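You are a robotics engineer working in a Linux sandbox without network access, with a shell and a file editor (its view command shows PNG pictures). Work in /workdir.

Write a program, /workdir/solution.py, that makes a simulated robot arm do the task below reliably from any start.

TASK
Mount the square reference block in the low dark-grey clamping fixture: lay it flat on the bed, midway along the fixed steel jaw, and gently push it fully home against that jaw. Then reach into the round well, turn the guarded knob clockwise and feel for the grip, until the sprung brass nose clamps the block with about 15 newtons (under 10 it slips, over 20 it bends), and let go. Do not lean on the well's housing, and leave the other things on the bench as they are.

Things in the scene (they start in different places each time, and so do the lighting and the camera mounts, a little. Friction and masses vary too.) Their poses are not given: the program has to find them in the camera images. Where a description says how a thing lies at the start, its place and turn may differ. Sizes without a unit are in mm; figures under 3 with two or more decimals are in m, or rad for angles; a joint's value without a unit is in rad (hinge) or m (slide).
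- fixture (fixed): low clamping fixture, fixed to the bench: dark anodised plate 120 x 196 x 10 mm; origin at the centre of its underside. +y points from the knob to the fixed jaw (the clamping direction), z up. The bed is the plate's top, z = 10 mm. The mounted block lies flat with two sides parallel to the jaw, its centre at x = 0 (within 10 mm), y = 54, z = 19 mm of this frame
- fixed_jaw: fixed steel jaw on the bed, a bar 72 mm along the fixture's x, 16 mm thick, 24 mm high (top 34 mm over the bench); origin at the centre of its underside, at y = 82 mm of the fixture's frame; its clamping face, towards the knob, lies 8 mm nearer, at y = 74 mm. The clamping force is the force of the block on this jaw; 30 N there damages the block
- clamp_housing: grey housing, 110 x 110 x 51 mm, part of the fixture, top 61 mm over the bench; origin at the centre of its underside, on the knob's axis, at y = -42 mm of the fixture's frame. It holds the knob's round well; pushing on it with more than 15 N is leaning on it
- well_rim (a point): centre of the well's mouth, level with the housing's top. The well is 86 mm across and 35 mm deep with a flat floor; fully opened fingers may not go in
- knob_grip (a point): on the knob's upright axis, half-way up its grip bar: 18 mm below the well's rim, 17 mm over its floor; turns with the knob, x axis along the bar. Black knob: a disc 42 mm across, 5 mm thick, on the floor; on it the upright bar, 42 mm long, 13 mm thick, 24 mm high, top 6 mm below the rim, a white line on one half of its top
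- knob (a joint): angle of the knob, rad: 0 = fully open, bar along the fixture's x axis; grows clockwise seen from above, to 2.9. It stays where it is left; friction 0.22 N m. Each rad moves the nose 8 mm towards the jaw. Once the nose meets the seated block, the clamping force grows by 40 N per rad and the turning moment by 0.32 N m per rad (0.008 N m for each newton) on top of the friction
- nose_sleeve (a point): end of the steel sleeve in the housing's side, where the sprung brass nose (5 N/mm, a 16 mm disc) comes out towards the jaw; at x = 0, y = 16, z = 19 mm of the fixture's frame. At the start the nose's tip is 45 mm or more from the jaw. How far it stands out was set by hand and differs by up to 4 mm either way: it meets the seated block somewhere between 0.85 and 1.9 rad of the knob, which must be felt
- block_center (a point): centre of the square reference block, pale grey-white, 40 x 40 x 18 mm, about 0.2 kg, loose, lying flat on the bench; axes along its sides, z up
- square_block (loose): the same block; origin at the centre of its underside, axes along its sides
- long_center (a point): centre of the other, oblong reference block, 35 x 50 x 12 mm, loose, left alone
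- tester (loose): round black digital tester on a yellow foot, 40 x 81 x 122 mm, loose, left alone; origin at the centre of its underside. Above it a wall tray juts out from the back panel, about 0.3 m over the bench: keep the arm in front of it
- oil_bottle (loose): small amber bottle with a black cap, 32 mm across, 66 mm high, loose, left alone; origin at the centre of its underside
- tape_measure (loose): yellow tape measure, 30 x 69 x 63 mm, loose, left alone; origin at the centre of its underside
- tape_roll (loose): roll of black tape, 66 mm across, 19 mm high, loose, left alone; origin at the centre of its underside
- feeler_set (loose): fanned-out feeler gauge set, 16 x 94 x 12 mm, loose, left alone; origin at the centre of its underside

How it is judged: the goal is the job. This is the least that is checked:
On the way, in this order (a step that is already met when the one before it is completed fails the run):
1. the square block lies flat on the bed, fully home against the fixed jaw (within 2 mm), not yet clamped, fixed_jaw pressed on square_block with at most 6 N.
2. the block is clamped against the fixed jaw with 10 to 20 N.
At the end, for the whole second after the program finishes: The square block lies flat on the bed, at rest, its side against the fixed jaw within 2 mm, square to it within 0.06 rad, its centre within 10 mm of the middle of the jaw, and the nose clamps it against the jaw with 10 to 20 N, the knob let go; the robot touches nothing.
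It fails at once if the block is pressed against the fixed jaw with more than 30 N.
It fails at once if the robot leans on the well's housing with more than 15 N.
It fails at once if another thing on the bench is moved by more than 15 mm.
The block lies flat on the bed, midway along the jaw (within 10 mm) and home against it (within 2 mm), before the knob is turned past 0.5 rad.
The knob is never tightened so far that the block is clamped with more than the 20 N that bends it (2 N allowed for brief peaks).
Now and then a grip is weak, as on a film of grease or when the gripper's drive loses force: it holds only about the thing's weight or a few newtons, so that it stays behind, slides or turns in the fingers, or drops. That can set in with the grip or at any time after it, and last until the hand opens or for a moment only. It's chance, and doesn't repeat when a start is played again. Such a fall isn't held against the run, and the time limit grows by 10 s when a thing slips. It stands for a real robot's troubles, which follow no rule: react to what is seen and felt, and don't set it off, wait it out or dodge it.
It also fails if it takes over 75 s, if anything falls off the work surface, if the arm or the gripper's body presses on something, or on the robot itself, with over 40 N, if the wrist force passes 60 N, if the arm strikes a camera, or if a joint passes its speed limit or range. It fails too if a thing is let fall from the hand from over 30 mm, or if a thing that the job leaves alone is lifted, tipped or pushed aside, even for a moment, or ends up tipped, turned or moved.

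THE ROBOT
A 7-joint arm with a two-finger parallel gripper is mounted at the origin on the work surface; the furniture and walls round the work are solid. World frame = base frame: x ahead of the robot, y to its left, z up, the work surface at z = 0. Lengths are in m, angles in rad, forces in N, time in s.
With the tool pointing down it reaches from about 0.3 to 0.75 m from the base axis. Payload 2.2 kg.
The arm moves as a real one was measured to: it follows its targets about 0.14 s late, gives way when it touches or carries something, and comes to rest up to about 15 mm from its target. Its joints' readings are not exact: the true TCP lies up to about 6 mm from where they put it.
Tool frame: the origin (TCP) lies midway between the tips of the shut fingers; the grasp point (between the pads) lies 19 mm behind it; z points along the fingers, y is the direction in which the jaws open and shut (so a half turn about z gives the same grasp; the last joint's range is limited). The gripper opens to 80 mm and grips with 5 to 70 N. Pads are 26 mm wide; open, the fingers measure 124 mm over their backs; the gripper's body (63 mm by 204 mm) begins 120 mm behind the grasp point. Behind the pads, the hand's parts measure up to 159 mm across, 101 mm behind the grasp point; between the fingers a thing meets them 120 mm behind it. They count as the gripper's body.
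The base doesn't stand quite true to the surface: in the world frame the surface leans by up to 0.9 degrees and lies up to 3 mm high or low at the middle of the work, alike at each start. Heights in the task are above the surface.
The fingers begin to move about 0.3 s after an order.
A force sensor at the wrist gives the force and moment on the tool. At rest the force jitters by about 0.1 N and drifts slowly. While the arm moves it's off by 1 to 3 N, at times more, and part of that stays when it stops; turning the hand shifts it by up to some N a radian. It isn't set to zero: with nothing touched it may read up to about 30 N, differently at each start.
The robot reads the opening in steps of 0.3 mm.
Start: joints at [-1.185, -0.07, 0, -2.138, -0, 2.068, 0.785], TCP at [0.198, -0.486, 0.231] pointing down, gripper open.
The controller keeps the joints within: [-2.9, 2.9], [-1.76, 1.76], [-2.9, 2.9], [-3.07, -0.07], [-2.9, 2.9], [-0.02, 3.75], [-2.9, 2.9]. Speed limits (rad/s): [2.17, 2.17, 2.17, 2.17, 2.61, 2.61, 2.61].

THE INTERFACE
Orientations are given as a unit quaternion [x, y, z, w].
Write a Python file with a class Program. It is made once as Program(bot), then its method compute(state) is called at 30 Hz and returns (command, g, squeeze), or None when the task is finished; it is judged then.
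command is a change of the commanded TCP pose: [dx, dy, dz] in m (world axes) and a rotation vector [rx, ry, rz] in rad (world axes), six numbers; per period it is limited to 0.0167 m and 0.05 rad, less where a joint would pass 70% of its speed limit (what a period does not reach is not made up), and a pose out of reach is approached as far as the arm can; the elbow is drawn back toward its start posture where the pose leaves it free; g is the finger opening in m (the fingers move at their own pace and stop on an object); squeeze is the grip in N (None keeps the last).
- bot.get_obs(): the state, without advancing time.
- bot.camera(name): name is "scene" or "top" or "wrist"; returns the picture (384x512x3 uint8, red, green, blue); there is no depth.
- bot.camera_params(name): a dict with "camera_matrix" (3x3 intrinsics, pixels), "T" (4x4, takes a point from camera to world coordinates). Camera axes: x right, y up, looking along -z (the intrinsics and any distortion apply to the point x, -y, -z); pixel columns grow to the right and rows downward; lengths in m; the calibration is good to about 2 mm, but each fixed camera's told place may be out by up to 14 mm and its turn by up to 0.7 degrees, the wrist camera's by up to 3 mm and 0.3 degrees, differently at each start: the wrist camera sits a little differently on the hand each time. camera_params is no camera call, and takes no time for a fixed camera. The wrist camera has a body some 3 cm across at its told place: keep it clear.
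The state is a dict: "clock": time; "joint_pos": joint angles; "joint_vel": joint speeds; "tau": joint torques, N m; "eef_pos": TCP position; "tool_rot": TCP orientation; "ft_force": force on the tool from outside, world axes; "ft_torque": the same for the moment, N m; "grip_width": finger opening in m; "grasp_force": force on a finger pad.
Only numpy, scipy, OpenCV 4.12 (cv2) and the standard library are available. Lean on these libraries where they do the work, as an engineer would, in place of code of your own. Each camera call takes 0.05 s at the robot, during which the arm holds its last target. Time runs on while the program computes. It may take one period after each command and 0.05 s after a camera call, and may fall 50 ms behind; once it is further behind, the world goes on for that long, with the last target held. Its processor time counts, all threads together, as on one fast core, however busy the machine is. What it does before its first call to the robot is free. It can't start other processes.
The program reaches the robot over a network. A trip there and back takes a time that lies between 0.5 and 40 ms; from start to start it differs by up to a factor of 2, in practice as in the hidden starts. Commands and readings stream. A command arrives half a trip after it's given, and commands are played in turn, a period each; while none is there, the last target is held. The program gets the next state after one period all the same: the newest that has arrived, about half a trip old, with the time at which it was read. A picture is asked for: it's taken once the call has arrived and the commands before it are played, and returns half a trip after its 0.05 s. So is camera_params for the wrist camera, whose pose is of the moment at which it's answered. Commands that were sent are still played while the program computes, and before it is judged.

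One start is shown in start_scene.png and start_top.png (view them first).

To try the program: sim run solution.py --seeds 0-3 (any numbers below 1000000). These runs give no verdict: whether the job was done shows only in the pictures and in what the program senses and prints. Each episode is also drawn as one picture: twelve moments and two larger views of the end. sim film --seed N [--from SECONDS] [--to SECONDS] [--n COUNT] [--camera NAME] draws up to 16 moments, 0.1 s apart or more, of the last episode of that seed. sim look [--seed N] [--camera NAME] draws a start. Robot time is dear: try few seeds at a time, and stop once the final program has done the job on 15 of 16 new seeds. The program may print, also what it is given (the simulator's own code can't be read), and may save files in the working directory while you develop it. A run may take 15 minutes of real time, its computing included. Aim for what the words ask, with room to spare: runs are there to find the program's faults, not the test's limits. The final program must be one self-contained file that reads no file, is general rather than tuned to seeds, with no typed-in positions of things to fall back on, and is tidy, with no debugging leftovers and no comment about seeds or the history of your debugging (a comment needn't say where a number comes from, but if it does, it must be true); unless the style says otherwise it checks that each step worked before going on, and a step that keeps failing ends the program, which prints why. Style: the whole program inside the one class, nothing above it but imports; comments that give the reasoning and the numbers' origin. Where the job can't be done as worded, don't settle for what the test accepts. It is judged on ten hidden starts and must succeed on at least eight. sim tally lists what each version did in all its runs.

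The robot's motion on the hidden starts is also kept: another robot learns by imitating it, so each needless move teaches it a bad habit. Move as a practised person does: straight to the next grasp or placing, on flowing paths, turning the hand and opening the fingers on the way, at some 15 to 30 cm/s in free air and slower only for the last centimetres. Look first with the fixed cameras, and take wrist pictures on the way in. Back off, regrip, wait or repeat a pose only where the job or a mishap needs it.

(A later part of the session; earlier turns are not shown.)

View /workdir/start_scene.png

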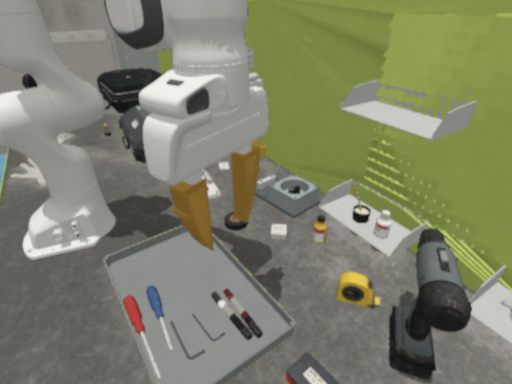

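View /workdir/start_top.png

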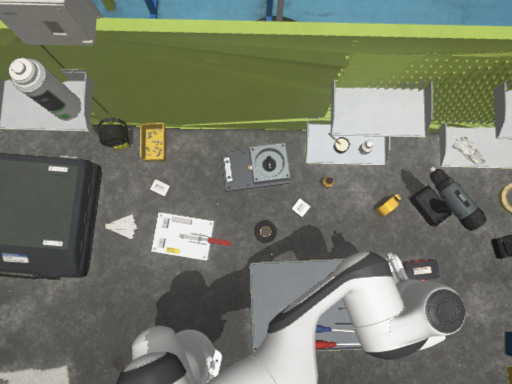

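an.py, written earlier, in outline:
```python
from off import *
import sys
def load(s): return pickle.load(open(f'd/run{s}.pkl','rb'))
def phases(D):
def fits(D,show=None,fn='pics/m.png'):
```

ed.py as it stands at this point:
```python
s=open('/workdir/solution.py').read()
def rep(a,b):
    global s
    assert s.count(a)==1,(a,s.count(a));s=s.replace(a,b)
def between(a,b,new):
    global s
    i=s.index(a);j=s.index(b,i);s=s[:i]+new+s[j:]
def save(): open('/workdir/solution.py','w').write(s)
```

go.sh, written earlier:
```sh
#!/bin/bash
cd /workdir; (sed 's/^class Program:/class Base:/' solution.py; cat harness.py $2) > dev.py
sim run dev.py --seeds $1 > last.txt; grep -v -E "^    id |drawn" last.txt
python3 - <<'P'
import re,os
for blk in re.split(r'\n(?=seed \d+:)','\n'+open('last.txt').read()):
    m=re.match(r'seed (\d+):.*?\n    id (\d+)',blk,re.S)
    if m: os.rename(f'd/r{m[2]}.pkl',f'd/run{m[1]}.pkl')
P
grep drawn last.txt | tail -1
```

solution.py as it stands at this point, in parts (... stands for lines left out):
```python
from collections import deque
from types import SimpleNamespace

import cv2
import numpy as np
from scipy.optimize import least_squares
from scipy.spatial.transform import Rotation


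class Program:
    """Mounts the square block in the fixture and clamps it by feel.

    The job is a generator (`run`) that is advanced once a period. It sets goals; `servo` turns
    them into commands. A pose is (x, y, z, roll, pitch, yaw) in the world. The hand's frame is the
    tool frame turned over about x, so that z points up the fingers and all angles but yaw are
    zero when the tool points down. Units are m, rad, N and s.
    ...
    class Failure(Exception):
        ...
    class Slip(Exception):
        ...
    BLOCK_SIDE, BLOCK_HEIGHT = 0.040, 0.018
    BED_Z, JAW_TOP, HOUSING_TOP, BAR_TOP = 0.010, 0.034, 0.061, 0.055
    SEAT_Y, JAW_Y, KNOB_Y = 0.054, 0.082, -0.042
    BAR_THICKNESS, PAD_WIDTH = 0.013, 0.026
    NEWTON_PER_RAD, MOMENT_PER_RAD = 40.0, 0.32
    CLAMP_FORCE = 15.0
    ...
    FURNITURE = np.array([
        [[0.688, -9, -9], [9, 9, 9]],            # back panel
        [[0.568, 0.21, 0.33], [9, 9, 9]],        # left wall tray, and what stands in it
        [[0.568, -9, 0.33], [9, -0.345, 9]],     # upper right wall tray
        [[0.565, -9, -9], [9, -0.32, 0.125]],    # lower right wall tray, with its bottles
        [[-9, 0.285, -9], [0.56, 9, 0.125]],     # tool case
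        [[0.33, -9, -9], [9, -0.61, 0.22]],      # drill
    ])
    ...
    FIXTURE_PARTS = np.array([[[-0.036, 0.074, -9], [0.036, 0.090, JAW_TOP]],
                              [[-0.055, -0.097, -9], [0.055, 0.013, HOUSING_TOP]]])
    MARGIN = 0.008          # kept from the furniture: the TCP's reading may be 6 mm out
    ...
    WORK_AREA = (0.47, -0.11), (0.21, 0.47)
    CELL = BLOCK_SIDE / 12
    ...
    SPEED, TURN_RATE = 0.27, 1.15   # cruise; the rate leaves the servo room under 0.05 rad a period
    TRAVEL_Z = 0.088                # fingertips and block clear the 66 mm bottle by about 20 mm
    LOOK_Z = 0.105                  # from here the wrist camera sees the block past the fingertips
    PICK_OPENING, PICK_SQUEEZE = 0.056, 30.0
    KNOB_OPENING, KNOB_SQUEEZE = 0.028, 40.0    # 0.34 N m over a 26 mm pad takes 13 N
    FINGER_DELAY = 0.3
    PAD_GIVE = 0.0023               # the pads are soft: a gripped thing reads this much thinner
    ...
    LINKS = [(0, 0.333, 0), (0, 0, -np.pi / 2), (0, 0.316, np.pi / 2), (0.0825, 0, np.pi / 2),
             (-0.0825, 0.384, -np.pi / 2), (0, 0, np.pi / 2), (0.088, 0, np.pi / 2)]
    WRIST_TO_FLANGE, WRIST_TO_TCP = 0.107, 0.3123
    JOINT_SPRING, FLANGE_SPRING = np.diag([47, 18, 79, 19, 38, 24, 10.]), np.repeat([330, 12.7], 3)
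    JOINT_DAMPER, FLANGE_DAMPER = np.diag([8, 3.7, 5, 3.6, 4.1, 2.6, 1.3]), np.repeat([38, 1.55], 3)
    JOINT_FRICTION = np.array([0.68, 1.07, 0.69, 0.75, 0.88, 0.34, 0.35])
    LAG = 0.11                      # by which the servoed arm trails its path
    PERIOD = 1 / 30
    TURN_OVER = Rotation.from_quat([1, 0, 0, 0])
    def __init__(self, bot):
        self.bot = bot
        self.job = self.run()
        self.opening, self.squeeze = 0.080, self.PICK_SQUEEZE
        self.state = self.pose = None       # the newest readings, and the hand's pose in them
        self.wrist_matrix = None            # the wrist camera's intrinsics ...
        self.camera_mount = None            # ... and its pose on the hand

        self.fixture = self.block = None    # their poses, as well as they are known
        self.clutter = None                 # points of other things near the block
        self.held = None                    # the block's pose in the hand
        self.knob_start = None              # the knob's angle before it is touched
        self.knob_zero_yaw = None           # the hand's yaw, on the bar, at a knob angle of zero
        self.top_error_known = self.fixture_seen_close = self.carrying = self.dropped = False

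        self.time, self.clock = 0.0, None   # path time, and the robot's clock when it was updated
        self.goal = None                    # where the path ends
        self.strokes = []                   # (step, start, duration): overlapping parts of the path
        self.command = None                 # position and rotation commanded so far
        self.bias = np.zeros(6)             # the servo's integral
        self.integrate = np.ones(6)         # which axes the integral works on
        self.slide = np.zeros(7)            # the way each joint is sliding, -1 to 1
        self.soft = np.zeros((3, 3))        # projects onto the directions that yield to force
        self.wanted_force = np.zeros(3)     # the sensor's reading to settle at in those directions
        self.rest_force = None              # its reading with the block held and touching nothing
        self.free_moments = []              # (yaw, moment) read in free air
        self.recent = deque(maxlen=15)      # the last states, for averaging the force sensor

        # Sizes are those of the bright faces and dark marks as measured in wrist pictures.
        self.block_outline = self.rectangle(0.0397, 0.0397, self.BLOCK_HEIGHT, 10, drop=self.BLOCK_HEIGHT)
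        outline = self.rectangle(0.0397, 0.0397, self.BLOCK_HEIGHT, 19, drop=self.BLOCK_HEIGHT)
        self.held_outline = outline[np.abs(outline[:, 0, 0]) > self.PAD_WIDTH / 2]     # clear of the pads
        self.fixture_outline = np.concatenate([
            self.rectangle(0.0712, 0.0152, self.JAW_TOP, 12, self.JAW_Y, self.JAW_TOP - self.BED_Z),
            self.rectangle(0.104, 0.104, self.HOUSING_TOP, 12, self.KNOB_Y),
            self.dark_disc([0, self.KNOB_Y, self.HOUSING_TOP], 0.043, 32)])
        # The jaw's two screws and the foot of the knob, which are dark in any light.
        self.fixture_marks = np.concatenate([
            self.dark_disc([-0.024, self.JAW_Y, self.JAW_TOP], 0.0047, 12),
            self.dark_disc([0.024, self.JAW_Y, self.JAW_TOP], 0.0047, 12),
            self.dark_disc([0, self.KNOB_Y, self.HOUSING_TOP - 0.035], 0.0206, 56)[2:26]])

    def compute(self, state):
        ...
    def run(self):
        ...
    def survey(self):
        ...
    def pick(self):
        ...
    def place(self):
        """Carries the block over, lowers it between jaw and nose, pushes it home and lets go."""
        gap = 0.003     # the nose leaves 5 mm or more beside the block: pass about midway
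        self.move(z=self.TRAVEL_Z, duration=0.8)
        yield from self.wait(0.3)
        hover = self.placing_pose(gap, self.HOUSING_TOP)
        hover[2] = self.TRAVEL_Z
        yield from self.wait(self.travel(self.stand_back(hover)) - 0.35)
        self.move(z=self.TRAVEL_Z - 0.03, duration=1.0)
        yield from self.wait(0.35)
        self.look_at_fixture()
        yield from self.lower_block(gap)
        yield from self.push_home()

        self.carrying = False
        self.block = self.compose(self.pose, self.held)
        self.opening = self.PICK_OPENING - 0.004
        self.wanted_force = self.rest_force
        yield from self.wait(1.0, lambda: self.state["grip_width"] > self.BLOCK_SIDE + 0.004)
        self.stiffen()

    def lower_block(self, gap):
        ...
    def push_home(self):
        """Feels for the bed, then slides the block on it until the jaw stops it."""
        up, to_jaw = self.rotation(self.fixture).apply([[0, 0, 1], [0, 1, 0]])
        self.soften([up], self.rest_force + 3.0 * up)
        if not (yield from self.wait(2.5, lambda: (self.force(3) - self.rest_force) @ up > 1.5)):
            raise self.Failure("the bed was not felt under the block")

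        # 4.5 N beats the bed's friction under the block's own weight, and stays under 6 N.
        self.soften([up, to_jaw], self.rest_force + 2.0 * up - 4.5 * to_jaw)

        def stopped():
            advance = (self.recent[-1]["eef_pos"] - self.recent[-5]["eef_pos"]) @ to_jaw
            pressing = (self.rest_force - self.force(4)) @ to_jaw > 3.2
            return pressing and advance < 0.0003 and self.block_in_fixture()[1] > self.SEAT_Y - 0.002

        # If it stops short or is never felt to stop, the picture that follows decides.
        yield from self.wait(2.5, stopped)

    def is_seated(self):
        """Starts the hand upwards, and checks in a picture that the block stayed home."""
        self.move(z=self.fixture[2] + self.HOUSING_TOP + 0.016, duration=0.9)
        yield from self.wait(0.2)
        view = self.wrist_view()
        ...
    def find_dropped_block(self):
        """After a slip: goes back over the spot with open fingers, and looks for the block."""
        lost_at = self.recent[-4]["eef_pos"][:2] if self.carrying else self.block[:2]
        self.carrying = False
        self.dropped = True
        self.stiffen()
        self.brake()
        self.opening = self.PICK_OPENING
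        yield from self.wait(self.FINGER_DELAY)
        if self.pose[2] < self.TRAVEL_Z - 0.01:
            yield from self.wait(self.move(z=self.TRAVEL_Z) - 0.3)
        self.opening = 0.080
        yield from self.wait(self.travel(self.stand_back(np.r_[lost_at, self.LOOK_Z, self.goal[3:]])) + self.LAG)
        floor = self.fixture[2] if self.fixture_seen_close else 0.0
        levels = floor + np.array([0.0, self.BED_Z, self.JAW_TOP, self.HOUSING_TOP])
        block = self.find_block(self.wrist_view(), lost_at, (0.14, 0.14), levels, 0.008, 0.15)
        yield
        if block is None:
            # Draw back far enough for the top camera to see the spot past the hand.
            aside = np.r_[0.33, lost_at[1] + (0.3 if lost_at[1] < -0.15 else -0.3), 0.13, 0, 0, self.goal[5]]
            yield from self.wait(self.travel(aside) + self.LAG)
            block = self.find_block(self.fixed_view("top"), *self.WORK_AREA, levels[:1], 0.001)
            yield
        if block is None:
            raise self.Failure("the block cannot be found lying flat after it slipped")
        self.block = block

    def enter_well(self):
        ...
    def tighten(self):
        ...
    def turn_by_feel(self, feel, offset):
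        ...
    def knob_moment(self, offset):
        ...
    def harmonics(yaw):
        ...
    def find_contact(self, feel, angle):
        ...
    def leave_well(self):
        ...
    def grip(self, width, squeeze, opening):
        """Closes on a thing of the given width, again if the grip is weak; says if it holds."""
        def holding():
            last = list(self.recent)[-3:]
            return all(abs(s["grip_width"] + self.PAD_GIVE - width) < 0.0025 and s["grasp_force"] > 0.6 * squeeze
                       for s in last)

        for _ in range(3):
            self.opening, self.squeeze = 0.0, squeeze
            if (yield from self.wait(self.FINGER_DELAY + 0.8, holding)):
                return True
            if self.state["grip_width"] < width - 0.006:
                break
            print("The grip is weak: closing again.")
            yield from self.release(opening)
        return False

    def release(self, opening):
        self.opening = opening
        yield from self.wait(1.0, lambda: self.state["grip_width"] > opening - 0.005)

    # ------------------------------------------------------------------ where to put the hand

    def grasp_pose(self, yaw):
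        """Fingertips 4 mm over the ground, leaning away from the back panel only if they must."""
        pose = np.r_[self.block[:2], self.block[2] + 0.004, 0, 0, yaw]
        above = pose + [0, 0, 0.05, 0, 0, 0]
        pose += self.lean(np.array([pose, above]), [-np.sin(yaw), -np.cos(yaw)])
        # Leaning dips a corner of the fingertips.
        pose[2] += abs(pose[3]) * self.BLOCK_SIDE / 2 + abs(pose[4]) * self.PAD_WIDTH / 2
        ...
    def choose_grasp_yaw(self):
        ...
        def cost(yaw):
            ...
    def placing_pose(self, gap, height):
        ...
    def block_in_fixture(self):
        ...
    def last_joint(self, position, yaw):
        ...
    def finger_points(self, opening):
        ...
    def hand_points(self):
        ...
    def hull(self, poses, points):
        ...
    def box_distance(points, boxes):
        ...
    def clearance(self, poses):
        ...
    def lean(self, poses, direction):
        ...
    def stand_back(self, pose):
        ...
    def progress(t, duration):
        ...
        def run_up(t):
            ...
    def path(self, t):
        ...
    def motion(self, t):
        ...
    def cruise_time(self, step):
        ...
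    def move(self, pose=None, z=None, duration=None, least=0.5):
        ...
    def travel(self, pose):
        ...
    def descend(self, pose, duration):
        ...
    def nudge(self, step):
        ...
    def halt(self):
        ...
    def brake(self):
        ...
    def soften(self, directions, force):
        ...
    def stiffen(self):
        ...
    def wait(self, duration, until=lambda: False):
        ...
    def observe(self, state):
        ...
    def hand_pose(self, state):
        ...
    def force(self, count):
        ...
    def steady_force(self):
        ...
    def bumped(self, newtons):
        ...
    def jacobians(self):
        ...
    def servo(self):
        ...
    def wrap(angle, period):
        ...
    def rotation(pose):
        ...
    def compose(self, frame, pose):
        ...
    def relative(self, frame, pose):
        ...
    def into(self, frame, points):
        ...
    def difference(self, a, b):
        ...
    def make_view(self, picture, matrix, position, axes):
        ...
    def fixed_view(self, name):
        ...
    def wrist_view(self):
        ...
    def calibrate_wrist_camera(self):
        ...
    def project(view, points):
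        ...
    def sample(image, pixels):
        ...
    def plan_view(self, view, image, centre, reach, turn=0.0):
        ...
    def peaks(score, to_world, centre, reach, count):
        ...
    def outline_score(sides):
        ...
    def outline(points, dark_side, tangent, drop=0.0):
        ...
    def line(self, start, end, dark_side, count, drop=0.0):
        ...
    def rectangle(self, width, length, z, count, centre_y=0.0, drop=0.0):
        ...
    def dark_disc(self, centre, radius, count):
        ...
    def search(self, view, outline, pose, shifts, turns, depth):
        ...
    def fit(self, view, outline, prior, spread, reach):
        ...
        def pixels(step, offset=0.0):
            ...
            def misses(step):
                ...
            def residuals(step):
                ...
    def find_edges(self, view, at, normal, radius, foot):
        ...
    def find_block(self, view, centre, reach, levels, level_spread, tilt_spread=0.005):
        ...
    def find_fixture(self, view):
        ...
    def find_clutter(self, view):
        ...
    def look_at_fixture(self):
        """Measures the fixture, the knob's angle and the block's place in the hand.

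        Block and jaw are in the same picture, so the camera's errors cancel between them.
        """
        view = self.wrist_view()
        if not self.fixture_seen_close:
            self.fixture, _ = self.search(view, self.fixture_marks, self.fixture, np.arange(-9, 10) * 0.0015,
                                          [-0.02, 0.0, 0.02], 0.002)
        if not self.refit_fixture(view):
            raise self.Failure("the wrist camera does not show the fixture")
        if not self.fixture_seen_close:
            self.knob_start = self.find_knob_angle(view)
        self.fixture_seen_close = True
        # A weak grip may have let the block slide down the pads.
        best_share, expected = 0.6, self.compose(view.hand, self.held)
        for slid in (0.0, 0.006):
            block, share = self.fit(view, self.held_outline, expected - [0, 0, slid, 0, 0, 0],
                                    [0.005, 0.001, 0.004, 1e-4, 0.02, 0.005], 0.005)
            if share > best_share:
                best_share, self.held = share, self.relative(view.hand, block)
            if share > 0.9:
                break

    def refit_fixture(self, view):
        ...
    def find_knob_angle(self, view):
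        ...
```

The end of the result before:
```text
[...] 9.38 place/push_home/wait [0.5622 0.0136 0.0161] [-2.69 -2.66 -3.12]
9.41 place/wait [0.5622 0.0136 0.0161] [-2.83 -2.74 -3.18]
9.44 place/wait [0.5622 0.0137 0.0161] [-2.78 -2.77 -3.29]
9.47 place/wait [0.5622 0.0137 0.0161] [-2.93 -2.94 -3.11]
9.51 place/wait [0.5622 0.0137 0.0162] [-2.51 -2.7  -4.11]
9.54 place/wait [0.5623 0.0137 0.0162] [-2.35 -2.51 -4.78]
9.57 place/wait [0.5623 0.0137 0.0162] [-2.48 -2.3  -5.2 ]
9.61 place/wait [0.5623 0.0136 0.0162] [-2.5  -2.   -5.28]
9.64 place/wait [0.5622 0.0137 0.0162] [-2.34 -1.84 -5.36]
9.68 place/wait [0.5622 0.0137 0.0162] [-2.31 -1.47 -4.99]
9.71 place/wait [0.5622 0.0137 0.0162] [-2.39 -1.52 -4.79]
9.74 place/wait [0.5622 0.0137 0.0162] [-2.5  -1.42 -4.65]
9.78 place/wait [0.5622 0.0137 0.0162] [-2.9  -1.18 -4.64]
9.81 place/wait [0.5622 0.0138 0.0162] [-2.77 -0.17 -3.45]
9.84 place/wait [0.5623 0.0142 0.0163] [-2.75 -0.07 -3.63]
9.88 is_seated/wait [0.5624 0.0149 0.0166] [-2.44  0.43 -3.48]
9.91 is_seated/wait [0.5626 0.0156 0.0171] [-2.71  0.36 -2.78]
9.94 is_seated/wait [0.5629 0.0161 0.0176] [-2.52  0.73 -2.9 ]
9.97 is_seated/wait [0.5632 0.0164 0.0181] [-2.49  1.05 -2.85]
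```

```bash
cd /workdir && cat harness.py; cat off.py | head -40; ls d | grep run | wc -l; python3 - <<'E'
from an import *
D=load(506)
f=[f for f in D['fits'] if f['phase']=='refit_fixture'][0]
print(f.keys())
E
```

```bash
cd /workdir && python3 -c "
import cv2,numpy as np
a=cv2.imread('pics/fail506_wrist.png');b=cv2.imread('pics/part_1_506.png')
def fr(im,i): return cv2.resize(im[225*(i//4)+50:225*(i//4+1),300*(i%4)+85:300*(i%4)+200],None,fx=3.3,fy=3.3,interpolation=cv2.INTER_CUBIC)
cv2.imwrite('pics/c.png',np.vstack([np.hstack([fr(im,i) for i in range(5)]) for im in (a,b)]))"
```

View /workdir/pics/c.png

```text

import pickle as _pk
class Program(Base):
    def __init__(s,bot):
        super().__init__(bot);s.L=[];s.fits=[];s.ev=[];s.feel=None
    def phase(s):
        g=s.job;n=[]
        while g is not None and g.gi_frame: n.append(g.gi_code.co_name);g=g.gi_yieldfrom
        return '/'.join(n[1:])
    def fit(s,view,outline,pose,spread,reach):
        r=super().fit(view,outline,pose,spread,reach)
        s.fits.append(dict(t=s.clock,pic=view.picture,cam=(view.matrix,view.position,view.axes),hand=getattr(view,'hand',None),outline=outline,prior=np.array(pose),pose=r[0],share=r[1],phase=__import__('sys')._getframe(1).f_code.co_name));return r
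    def find_contact(s,feel,angle):
        r=super().find_contact(feel,angle);s.feel=feel;s.ev.append((angle,*r));return r
    def compute(s,st):
        try: r=super().compute(st)
        except Exception:
            import traceback;traceback.print_exc();r=None
        s.L.append(dict(st=st,pose=s.pose.copy(),ref=s.path(s.time-s.LAG),bias=s.bias.copy(),phase=s.phase(),out=r))
        if r is None:
            i='%06d'%(abs(s.L[0]['st']['ft_force'][0])*1e8%1e6)
            _pk.dump(dict(L=s.L,fits=s.fits,ev=s.ev,feel=s.feel,v={k:getattr(s,k,None) for k in('fixture','held','block','knob','knob_start','knob_zero_yaw','camera_mount','free_force','rest_force')}),open(f'/workdir/d/r{i}.pkl','wb'));print('id',i)
        return r
from u import *
import time,importlib,solution
class Bot:
    def __init__(s,D): s.D=D
    def camera(s,n): return s.D[n][0]
    def camera_params(s,n): return s.D[n][1]
    def get_obs(s): return s.D['st']
def spy(P,verbose=True):
    f=P.fit;P.fits=[]
    def g(view,outline,*a):
        t=time.process_time();r=f(view,outline,*a);P.fits.append((view,outline,r[0],r[1],time.process_time()-t));return r
    P.fit=g
def draw(P,view,items,f=3):
    im=cv2.resize(view.picture[...,::-1],None,fx=f,fy=f,interpolation=cv2.INTER_CUBIC)
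    for o,p in items:
        for u in P.project(view,P.hull(p[None],o[:,0])[0]): cv2.circle(im,tuple(((u+.5)*f-.5).round().astype(int).tolist()),1,(0,0,255),-1)
    return im
if __name__=='__main__':
  for s in list(range(12))+list(range(100,140)):
    D=pickle.load(open(f'd/start{s if s<100 else 0}.pkl','rb'))
    if s>=100: D['top']=(cv2.imread(f'looks/{s}.png')[...,::-1].copy(),D['top'][1])
    P=solution.Program(Bot(D));spy(P);P.observe(D['st']);t=time.process_time()
    try: P.survey()
    except P.Failure as e: print(s,'FAIL',e,[round(f[3],2) for f in P.fits]);continue
    t=time.process_time()-t;t1=time.process_time();y=P.choose_grasp_yaw();t1=time.process_time()-t1
    print(s,'%.2f %.2f'%(t,t1),[round(float(f[3]),2) for f in P.fits],P.fixture[[0,1,5]].round(3),P.block[[0,1,5]].round(3),P.grasp_pose(y)[3:].round(2),(P.camera_mount[:3]*1e3).round(1) if s<100 else '',round(P.fits[1][4],3))
33
dict_keys(['t', 'pic', 'cam', 'hand', 'outline', 'prior', 'pose', 'share', 'phase'])
```

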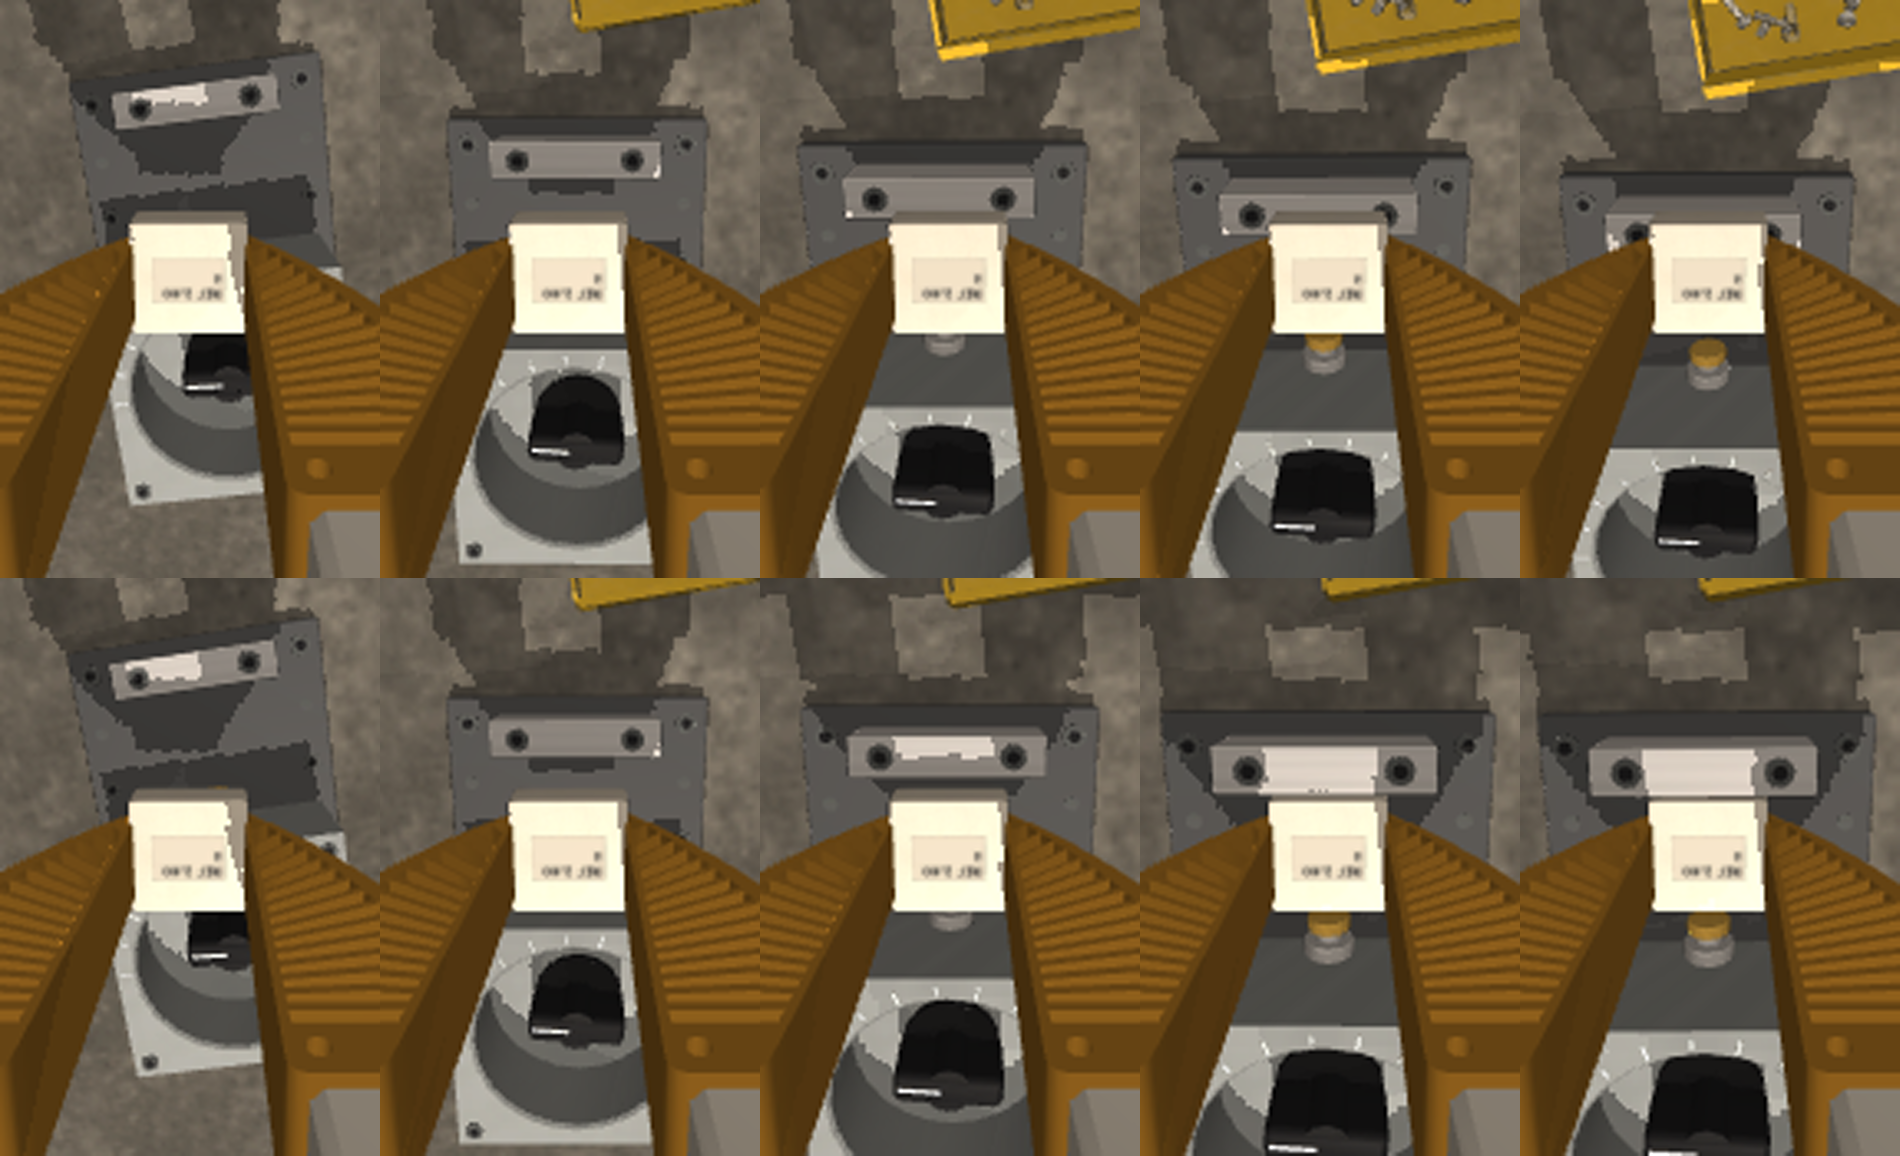

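```bash
cd /workdir && cat > t9.py <<'E'
from an import *
import glob
rng=np.random.default_rng(0)
def trial(D,f,h,pic):
    P=solution.Program(None)
    v=P.make_view(pic,*f['cam']);v.hand=f['hand'];P.wrist_view=lambda:v
    P.fixture=f['pose']+rng.normal(size=6)*[.004,.004,.002,.003,.003,.008]
    P.held=P.relative(f['hand'],h['prior'])+rng.normal(size=6)*[.001,0,.001,0,.003,0]
    try:P.look_at_fixture()
    except P.Failure: return np.full(6,99.)
    return np.r_[P.relative(f['pose'],P.fixture)[:3],(P.held-P.relative(f['hand'],h['pose']))[:3]]*1e3
for fn in sorted(glob.glob('d/run*.pkl')) if len(sys.argv)<2 else [f'd/run{s}.pkl' for s in sys.argv[1:]]:
    D=pickle.load(open(fn,'rb'))
    try:
        f=[f for f in D['fits'] if f['phase']=='refit_fixture'][0];h=[f for f in D['fits'] if f['phase']=='look_at_fixture' and len(f['outline'])==50][0]
    except IndexError: continue
    R=np.array([trial(D,f,h,np.clip(f['pic']+rng.normal(size=f['pic'].shape)*1.5,0,255).astype(np.uint8)) for _ in range(40 if len(sys.argv)<2 else 200)])
    print(fn,'max',np.abs(R).max(0).round(1),'n>2mm',(np.abs(R)>2).sum(0),'held prior->fit',((P.relative(f['hand'],h['pose'])-P.relative(f['hand'],h['prior']))[:3]*1e3).round(1))
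E
python3 t9.py 506; python3 t9.py
```

```text
d/run506.pkl max [0.3 0.2 0.2 0.2 0.1 0.3] n>2mm [0 0 0 0 0 0] held prior->fit [-0.3  0.2 -2.9]
d/run0.pkl max [0.2 0.2 0.2 0.3 0.1 0.5] n>2mm [0 0 0 0 0 0] held prior->fit [ 0.3 -0.2  0.9]
d/run10.pkl max [0.2 0.1 0.1 0.5 0.2 0.9] n>2mm [0 0 0 0 0 0] held prior->fit [ 0.2  0.2 -2.6]
d/run113.pkl max [0.2 0.2 0.3 0.1 0.  0.3] n>2mm [0 0 0 0 0 0] held prior->fit [0.6 0.2 0.1]
d/run128.pkl max [0.2 0.1 0.2 0.1 0.1 0.2] n>2mm [0 0 0 0 0 0] held prior->fit [ 0.1  0.1 -1.1]
d/run13.pkl max [0.2 0.2 0.3 0.5 0.7 0.9] n>2mm [0 0 0 0 0 0] held prior->fit [-1.3 -0.2 -4.7]
d/run133.pkl max [0.4 0.2 0.1 0.2 0.  0.2] n>2mm [0 0 0 0 0 0] held prior->fit [ 0.  -0.  -0.2]
d/run137.pkl max [0.2 0.1 0.2 0.2 0.  0.3] n>2mm [0 0 0 0 0 0] held prior->fit [-0.6  0.  -1.5]
d/run2.pkl max [ 0.2  0.2  0.2  4.2  1.3 22.2] n>2mm [ 0  0  0 23  0 40] held prior->fit [ 1.9 -1.3 19.8]
d/run20.pkl max [0.2 0.2 0.2 0.2 0.  0.3] n>2mm [0 0 0 0 0 0] held prior->fit [-0.3  0.  -4.2]
d/run24.pkl max [0.2 0.1 0.1 0.2 0.  0.4] n>2mm [0 0 0 0 0 0] held prior->fit [ 0.2  0.  -0.5]
d/run4.pkl max [0.2 0.1 0.2 0.2 0.  0.3] n>2mm [0 0 0 0 0 0] held prior->fit [0.1 0.  0. ]
d/run506.pkl max [0.2 0.2 0.2 0.2 0.1 0.3] n>2mm [0 0 0 0 0 0] held prior->fit [-0.3  0.2 -2.9]
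d/run7.pkl max [0.3 0.1 0.2 0.2 0.1 0.4] n>2mm [0 0 0 0 0 0] held prior->fit [-0.2  0.2 -0.5]
```

```bash
cd /workdir && ./go.sh 506 2>&1 | tail -6; python3 an.py 506 | tail -9; cat > /tmp/mini.py <<'E'
import pickle as _pk
class Program(Base):
    V=[]
    def wrist_view(s):
        v=super().wrist_view();s.V.append((v,s.fixture.copy(),None if s.held is None else s.held.copy()));return v
    def lower_block(s,gap):
        print(s.fixture.round(4),s.held.round(4))
        _pk.dump([(v.picture,(v.matrix,v.position,v.axes),v.hand,f,h) for v,f,h in s.V],open('/workdir/d/mini.pkl','wb'))
        raise s.Failure('enough')
        yield
E
(sed 's/^class Program:/class Base:/' solution.py; cat /tmp/mini.py) > mini.py; sim run mini.py --seeds 506
```

```text
seed 506: ran (19.78 s, 0.06 s of it while the program computed)
  peaks (forces smoothed over 0.04 s; joint_speed as a share of its limit): {'wrist_N': 4.62, 'joint_speed': 0.5}
  printed:
    Contact at 1.27 rad; clamped with 15.6 N by angle, 13.3 N by moment.
1 run
seed 506 drawn, picture: /workdir/pics/film_78_506.png
0.00 calibrate_wrist_camera 64 [ 0.1974 -0.4875  0.2341 -0.0003 -0.0001 -1.1855] share 1.00 rel 
0.00 find_fixture 128 [ 0.554  -0.0401  0.0008  0.0006 -0.0003 -0.1162] share 0.86 rel 
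0.00 find_block 40 [ 0.4212 -0.3448  0.     -0.      0.      1.0886] share 1.00 rel 
2.08 find_block 40 [ 0.4273 -0.3512  0.0004 -0.0004 -0.0002  1.0838] share 1.00 rel [ 0.0085 -0.0023 -0.0954 -0.0011  0.002   1.5664]
6.44 refit_fixture 176 [ 0.5558 -0.0393  0.0009 -0.0013 -0.0019 -0.1148] share 0.97 rel 
6.44 look_at_fixture 50 [ 0.559   0.0094  0.0759  0.0019 -0.0038  1.4533] share 1.00 rel 
10.18 refit_fixture 176 [ 0.5555 -0.0395  0.0018 -0.0035 -0.0027 -0.1129] share 0.78 rel 
10.18 is_seated 30 [ 0.5621  0.0141  0.0115 -0.0036 -0.003  -0.1095] share 1.00 rel 
0.00999999999999994
seed 506: ran (7.77 s, 0.11 s of it while the program computed)
  peaks (forces smoothed over 0.04 s; joint_speed as a share of its limit): {'wrist_N': 4.57, 'joint_speed': 0.29}
  printed:
    [ 5.558e-01 -3.930e-02  7.000e-04 -3.000e-04 -2.600e-03 -1.141e-01] [-0.0102  0.0024 -0.0286  0.     -0.0802 -0.0007]
    Stopped: enough.
seed 506 drawn, picture: /workdir/pics/film_79_506.png
1 run
```

```bash
cd /workdir && cp d/mini.pkl d/mini506.pkl; cat > t10.py <<'E'
from an import *
V=pickle.load(open('d/mini506.pkl','rb'))
pic,cam,hand,fx,held=V[-1]
P=solution.Program(None);spy(P)
v=P.make_view(pic,*cam);v.hand=hand;P.wrist_view=lambda:v;P.fixture=fx.copy();P.held=held.copy();print(held.round(4))
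P.look_at_fixture();o=[]
for _,ol,p,sh,_ in P.fits[1:]:
    print(P.relative(hand,p).round(4),sh);o.append(draw(P,v,[(ol,p)],8)[1450:2300,1500:2300])
o.append(draw(P,v,[(P.held_outline,P.compose(hand,held))],8)[1450:2300,1500:2300])
cv2.imwrite('pics/c.png',np.hstack(o))
E
python3 t10.py
```

View /workdir/pics/c.png

```text
[ 0.0004  0.     -0.0039  0.     -0.0018  0.    ]
[-0.0102  0.0024 -0.0286  0.     -0.0802 -0.0007] 1.0
```

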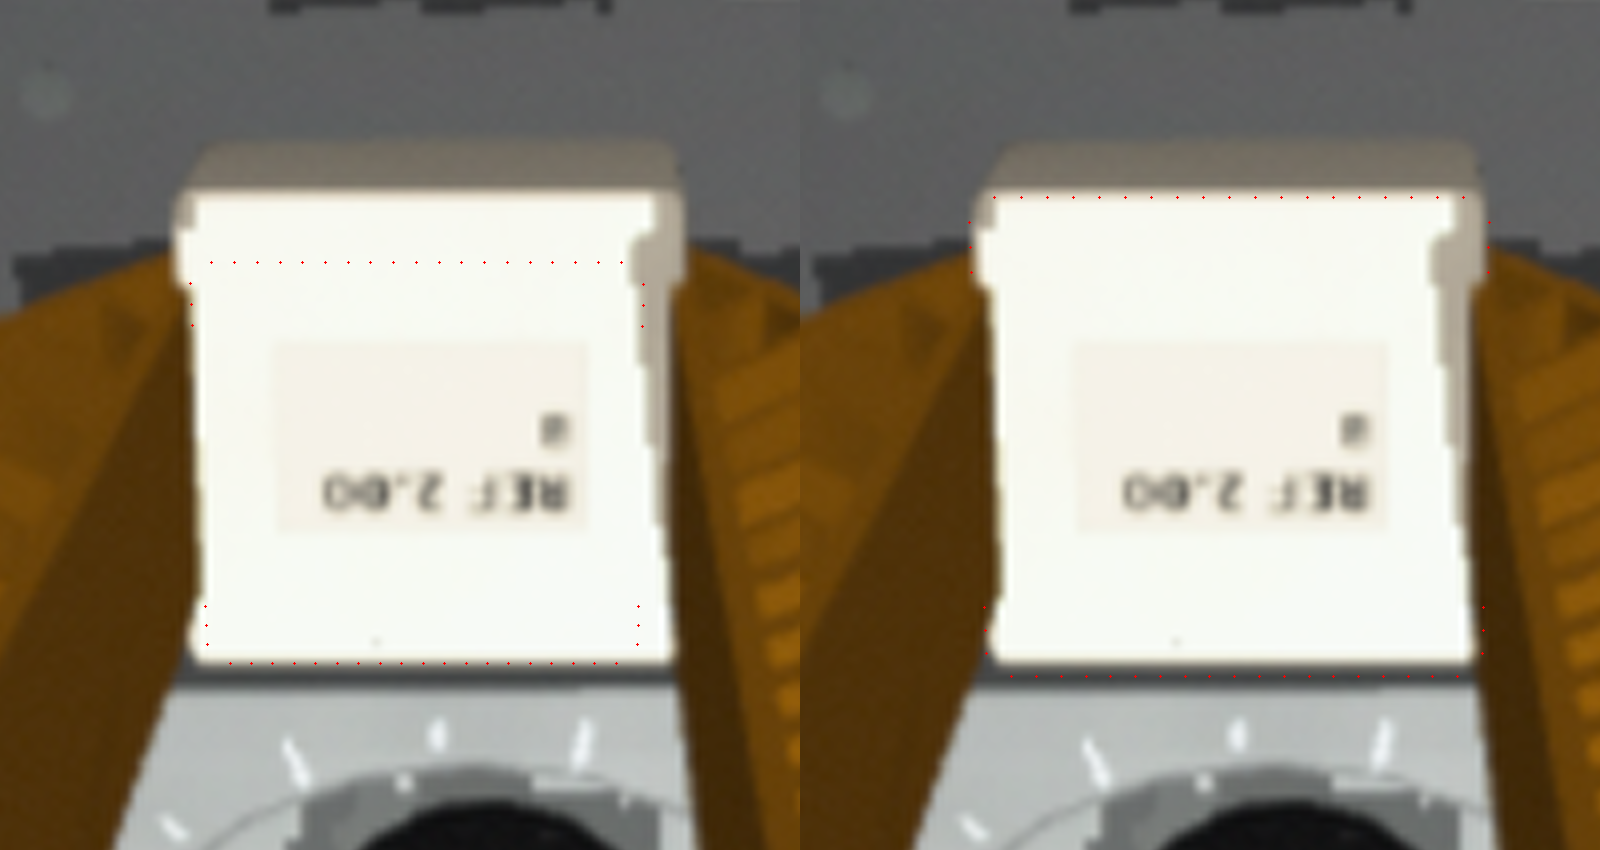

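```bash
cd /workdir && cp solution.py sol_v1.py && python3 - <<'E'
from ed import *
rep('''        self.held_outline = outline[np.abs(outline[:, 0, 0]) > self.PAD_WIDTH / 2]     # clear of the pads
''','''        # In the hand only the two free sides count: the fingers hide or shade the other two.
        self.held_outline = outline[outline[:, 1, 0] != 0]
''')
rep('''        # A weak grip may have let the block slide down the pads.
''','''        # A weak grip may have let the block slide down the pads, but not past their tips.
''')
rep('''            if share > best_share:
                best_share, self.held = share, self.relative(view.hand, block)
            if share > 0.9:
                break
''','''            held = self.relative(view.hand, block)
            if share > best_share and -self.BLOCK_HEIGHT < held[2] < 0.004:
                best_share, self.held = share, held
            if best_share > 0.9:
                break
''')
between('''        self.move(z=self.TRAVEL_Z, duration=0.8)
        yield from self.wait(0.3)
        hover = self.placing_pose''','''        self.carrying = False
        self.block = self.compose(self.pose, self.held)''','''        for _ in range(3):
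            self.move(z=self.TRAVEL_Z, duration=0.8)
            yield from self.wait(0.3)
            hover = self.placing_pose(gap, self.HOUSING_TOP)
            hover[2] = self.TRAVEL_Z
            yield from self.wait(self.travel(self.stand_back(hover)) - 0.35)
            self.move(z=self.TRAVEL_Z - 0.03, duration=1.0)
            yield from self.wait(0.35)
            self.look_at_fixture()
            yield from self.lower_block(gap)
            if (yield from self.push_home()):
                break
            print("The jaw did not stop the block: lifting it and looking again.")
            self.stiffen()
        else:
            raise self.Failure("the block does not come to rest against the jaw")

''')
rep('''        """Feels for the bed, then slides the block on it until the jaw stops it."""''','''        """Feels for the bed, then slides the block on it until the jaw stops it. False if it slid
        on instead, as it would on top of the jaw."""''')
rep('''        # If it stops short or is never felt to stop, the picture that follows decides.
        yield from self.wait(2.5, stopped)
''','''        def overshot():
            return self.block_in_fixture()[1] > self.SEAT_Y + 0.007

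        # If it stops short or is never felt to stop, the picture that follows decides.
        yield from self.wait(2.5, lambda: stopped() or overshot())
        return not overshot()
''')
save()
E
sed -n 198,232p solution.py; python3 t10.py; sed -i "s/and len(f\['outline'\])==50\]/and len(f['outline'])<100]/" t9.py; python3 t9.py
```

```text

    def place(self):
        """Carries the block over, lowers it between jaw and nose, pushes it home and lets go."""
        gap = 0.003     # the nose leaves 5 mm or more beside the block: pass about midway
        for _ in range(3):
            self.move(z=self.TRAVEL_Z, duration=0.8)
            yield from self.wait(0.3)
            hover = self.placing_pose(gap, self.HOUSING_TOP)
            hover[2] = self.TRAVEL_Z
            yield from self.wait(self.travel(self.stand_back(hover)) - 0.35)
            self.move(z=self.TRAVEL_Z - 0.03, duration=1.0)
            yield from self.wait(0.35)
            self.look_at_fixture()
            yield from self.lower_block(gap)
            if (yield from self.push_home()):
                break
            print("The jaw did not stop the block: lifting it and looking again.")
            self.stiffen()
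        else:
            raise self.Failure("the block does not come to rest against the jaw")

        self.carrying = False
        self.block = self.compose(self.pose, self.held)
        self.opening = self.PICK_OPENING - 0.004
        self.wanted_force = self.rest_force
        yield from self.wait(1.0, lambda: self.state["grip_width"] > self.BLOCK_SIDE + 0.004)
        self.stiffen()

    def lower_block(self, gap):
        """Brings the block down on the bed; if it catches on the way, sidesteps and goes on."""
        for _ in range(4):
            # Aimed just past the bed, to touch it slowly at the end of the stroke.
            duration = self.descend(self.placing_pose(gap, self.BED_Z - 0.001), 1.5)
            caught = yield from self.wait(duration, lambda: self.bumped(3.0))
            self.rest_force = self.steady_force()
[ 0.0004  0.     -0.0039  0.     -0.0018  0.    ]
[-0.     -0.     -0.0071 -0.     -0.0074  0.0004] 1.0
d/run0.pkl max [0.2 0.2 0.2 0.4 0.2 0.6] n>2mm [0 0 0 0 0 0] held prior->fit [ 0.3 -0.2  0.9]
d/run1.pkl max [0.2 0.2 0.3 0.2 0.  0.5] n>2mm [0 0 0 0 0 0] held prior->fit [-0.9 -0.  -1.4]
d/run10.pkl max [0.2 0.1 0.1 0.3 0.2 0.4] n>2mm [0 0 0 0 0 0] held prior->fit [ 0.2  0.2 -2.6]
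d/run103.pkl max [0.4 0.4 0.8 0.3 0.  0.3] n>2mm [0 0 0 0 0 0] held prior->fit [ 1.2  0.  -1.7]
d/run11.pkl max [0.3 0.3 0.3 0.2 0.  0.5] n>2mm [0 0 0 0 0 0] held prior->fit [ 1.6  0.  -1.3]
d/run113.pkl max [0.4 0.3 0.3 0.3 0.2 0.4] n>2mm [0 0 0 0 0 0] held prior->fit [0.6 0.2 0.1]
d/run119.pkl max [0.3 0.6 1.8 0.7 0.  1.6] n>2mm [0 0 0 0 0 0] held prior->fit [1.  0.  0.6]
d/run12.pkl max [0.2 0.3 0.2 0.4 0.  0.7] n>2mm [0 0 0 0 0 0] held prior->fit [-0.2 -0.  -2.1]
d/run121.pkl max [0.3 0.2 0.2 0.4 0.  1.1] n>2mm [0 0 0 0 0 0] held prior->fit [ 0.6 -0.  -0.1]
d/run128.pkl max [0.2 0.1 0.2 0.1 0.1 0.2] n>2mm [0 0 0 0 0 0] held prior->fit [ 0.1  0.1 -1.1]
d/run13.pkl max [0.3 0.2 0.3 0.4 0.2 0.9] n>2mm [0 0 0 0 0 0] held prior->fit [-1.3 -0.2 -4.7]
d/run132.pkl max [0.6 0.3 1.8 0.7 0.  1.6] n>2mm [0 0 0 0 0 0] held prior->fit [-0.1  0.  -0. ]
d/run133.pkl max [0.2 0.1 0.1 0.5 0.  0.8] n>2mm [0 0 0 0 0 0] held prior->fit [ 0.  -0.  -0.2]
d/run137.pkl max [0.3 0.1 0.1 0.3 0.  0.5] n>2mm [0 0 0 0 0 0] held prior->fit [-0.6  0.  -1.5]
d/run14.pkl max [0.3 0.2 0.2 1.2 0.  2.2] n>2mm [ 0  0  0  0  0 37] held prior->fit [ 1.5 -0.  -0.9]
d/run15.pkl max [0.3 0.4 0.6 1.  0.  2.6] n>2mm [ 0  0  0  0  0 40] held prior->fit [ 0.  -0.   1.2]
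d/run16.pkl max [0.2 0.2 1.4 0.7 0.  1.5] n>2mm [0 0 0 0 0 0] held prior->fit [0.2 0.  0.1]
d/run17.pkl max [0.3 0.3 1.3 0.5 0.  1.3] n>2mm [0 0 0 0 0 0] held prior->fit [-0.2 -0.  -0.6]
d/run18.pkl max [0.5 0.2 1.9 0.4 0.  1. ] n>2mm [0 0 0 0 0 0] held prior->fit [ 0.4 -0.  -0.7]
d/run19.pkl max [0.2 0.3 1.8 0.7 0.  1.7] n>2mm [0 0 0 0 0 0] held prior->fit [ 0.1 -0.   1.1]
d/run2.pkl max [ 0.2  0.2  0.2  4.1  1.3 21.7] n>2mm [ 0  0  0 20  0 40] held prior->fit [ 1.9 -1.3 19.8]
d/run20.pkl max [0.2 0.3 0.3 1.  0.3 1.6] n>2mm [0 0 0 0 0 0] held prior->fit [-0.3  0.  -4.2]
d/run21.pkl max [0.3 0.3 0.4 0.7 0.  1.6] n>2mm [0 0 0 0 0 0] held prior->fit [0.8 0.  0. ]
d/run22.pkl max [0.2 0.2 0.3 0.7 0.  1.6] n>2mm [0 0 0 0 0 0] held prior->fit [-0.4 -0.   0.2]
d/run23.pkl max [0.3 0.1 0.7 1.4 0.  5.3] n>2mm [ 0  0  0  0  0 40] held prior->fit [-0.5 -0.  -1.8]
d/run24.pkl max [0.3 0.1 0.1 0.6 0.  1. ] n>2mm [0 0 0 0 0 0] held prior->fit [ 0.2  0.  -0.5]
d/run25.pkl max [0.2 0.2 0.3 0.6 0.  1.2] n>2mm [0 0 0 0 0 0] held prior->fit [-0.5 -0.  -0.2]
d/run26.pkl max [0.3 0.2 0.3 1.9 0.  7. ] n>2mm [ 0  0  0  0  0 40] held prior->fit [ 0.6 -0.  -1.4]
d/run3.pkl max [0.6 0.3 2.4 0.3 0.  0.6] n>2mm [ 0  0 40  0  0  0] held prior->fit [ 0.1 -0.  -0.4]
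d/run4.pkl max [0.2 0.1 0.2 0.3 0.  0.5] n>2mm [0 0 0 0 0 0] held prior->fit [0.1 0.  0. ]
d/run5.pkl max [0.3 0.1 0.2 0.6 0.  1.3] n>2mm [0 0 0 0 0 0] held prior->fit [ 0.3  0.  -0.5]
d/run506.pkl max [0.2 0.1 0.1 0.3 0.2 0.6] n>2mm [0 0 0 0 0 0] held prior->fit [-0.3  0.2 -2.9]
d/run7.pkl max [0.2 0.2 0.2 0.2 0.2 0.3] n>2mm [0 0 0 0 0 0] held prior->fit [-0.2  0.2 -0.5]
```

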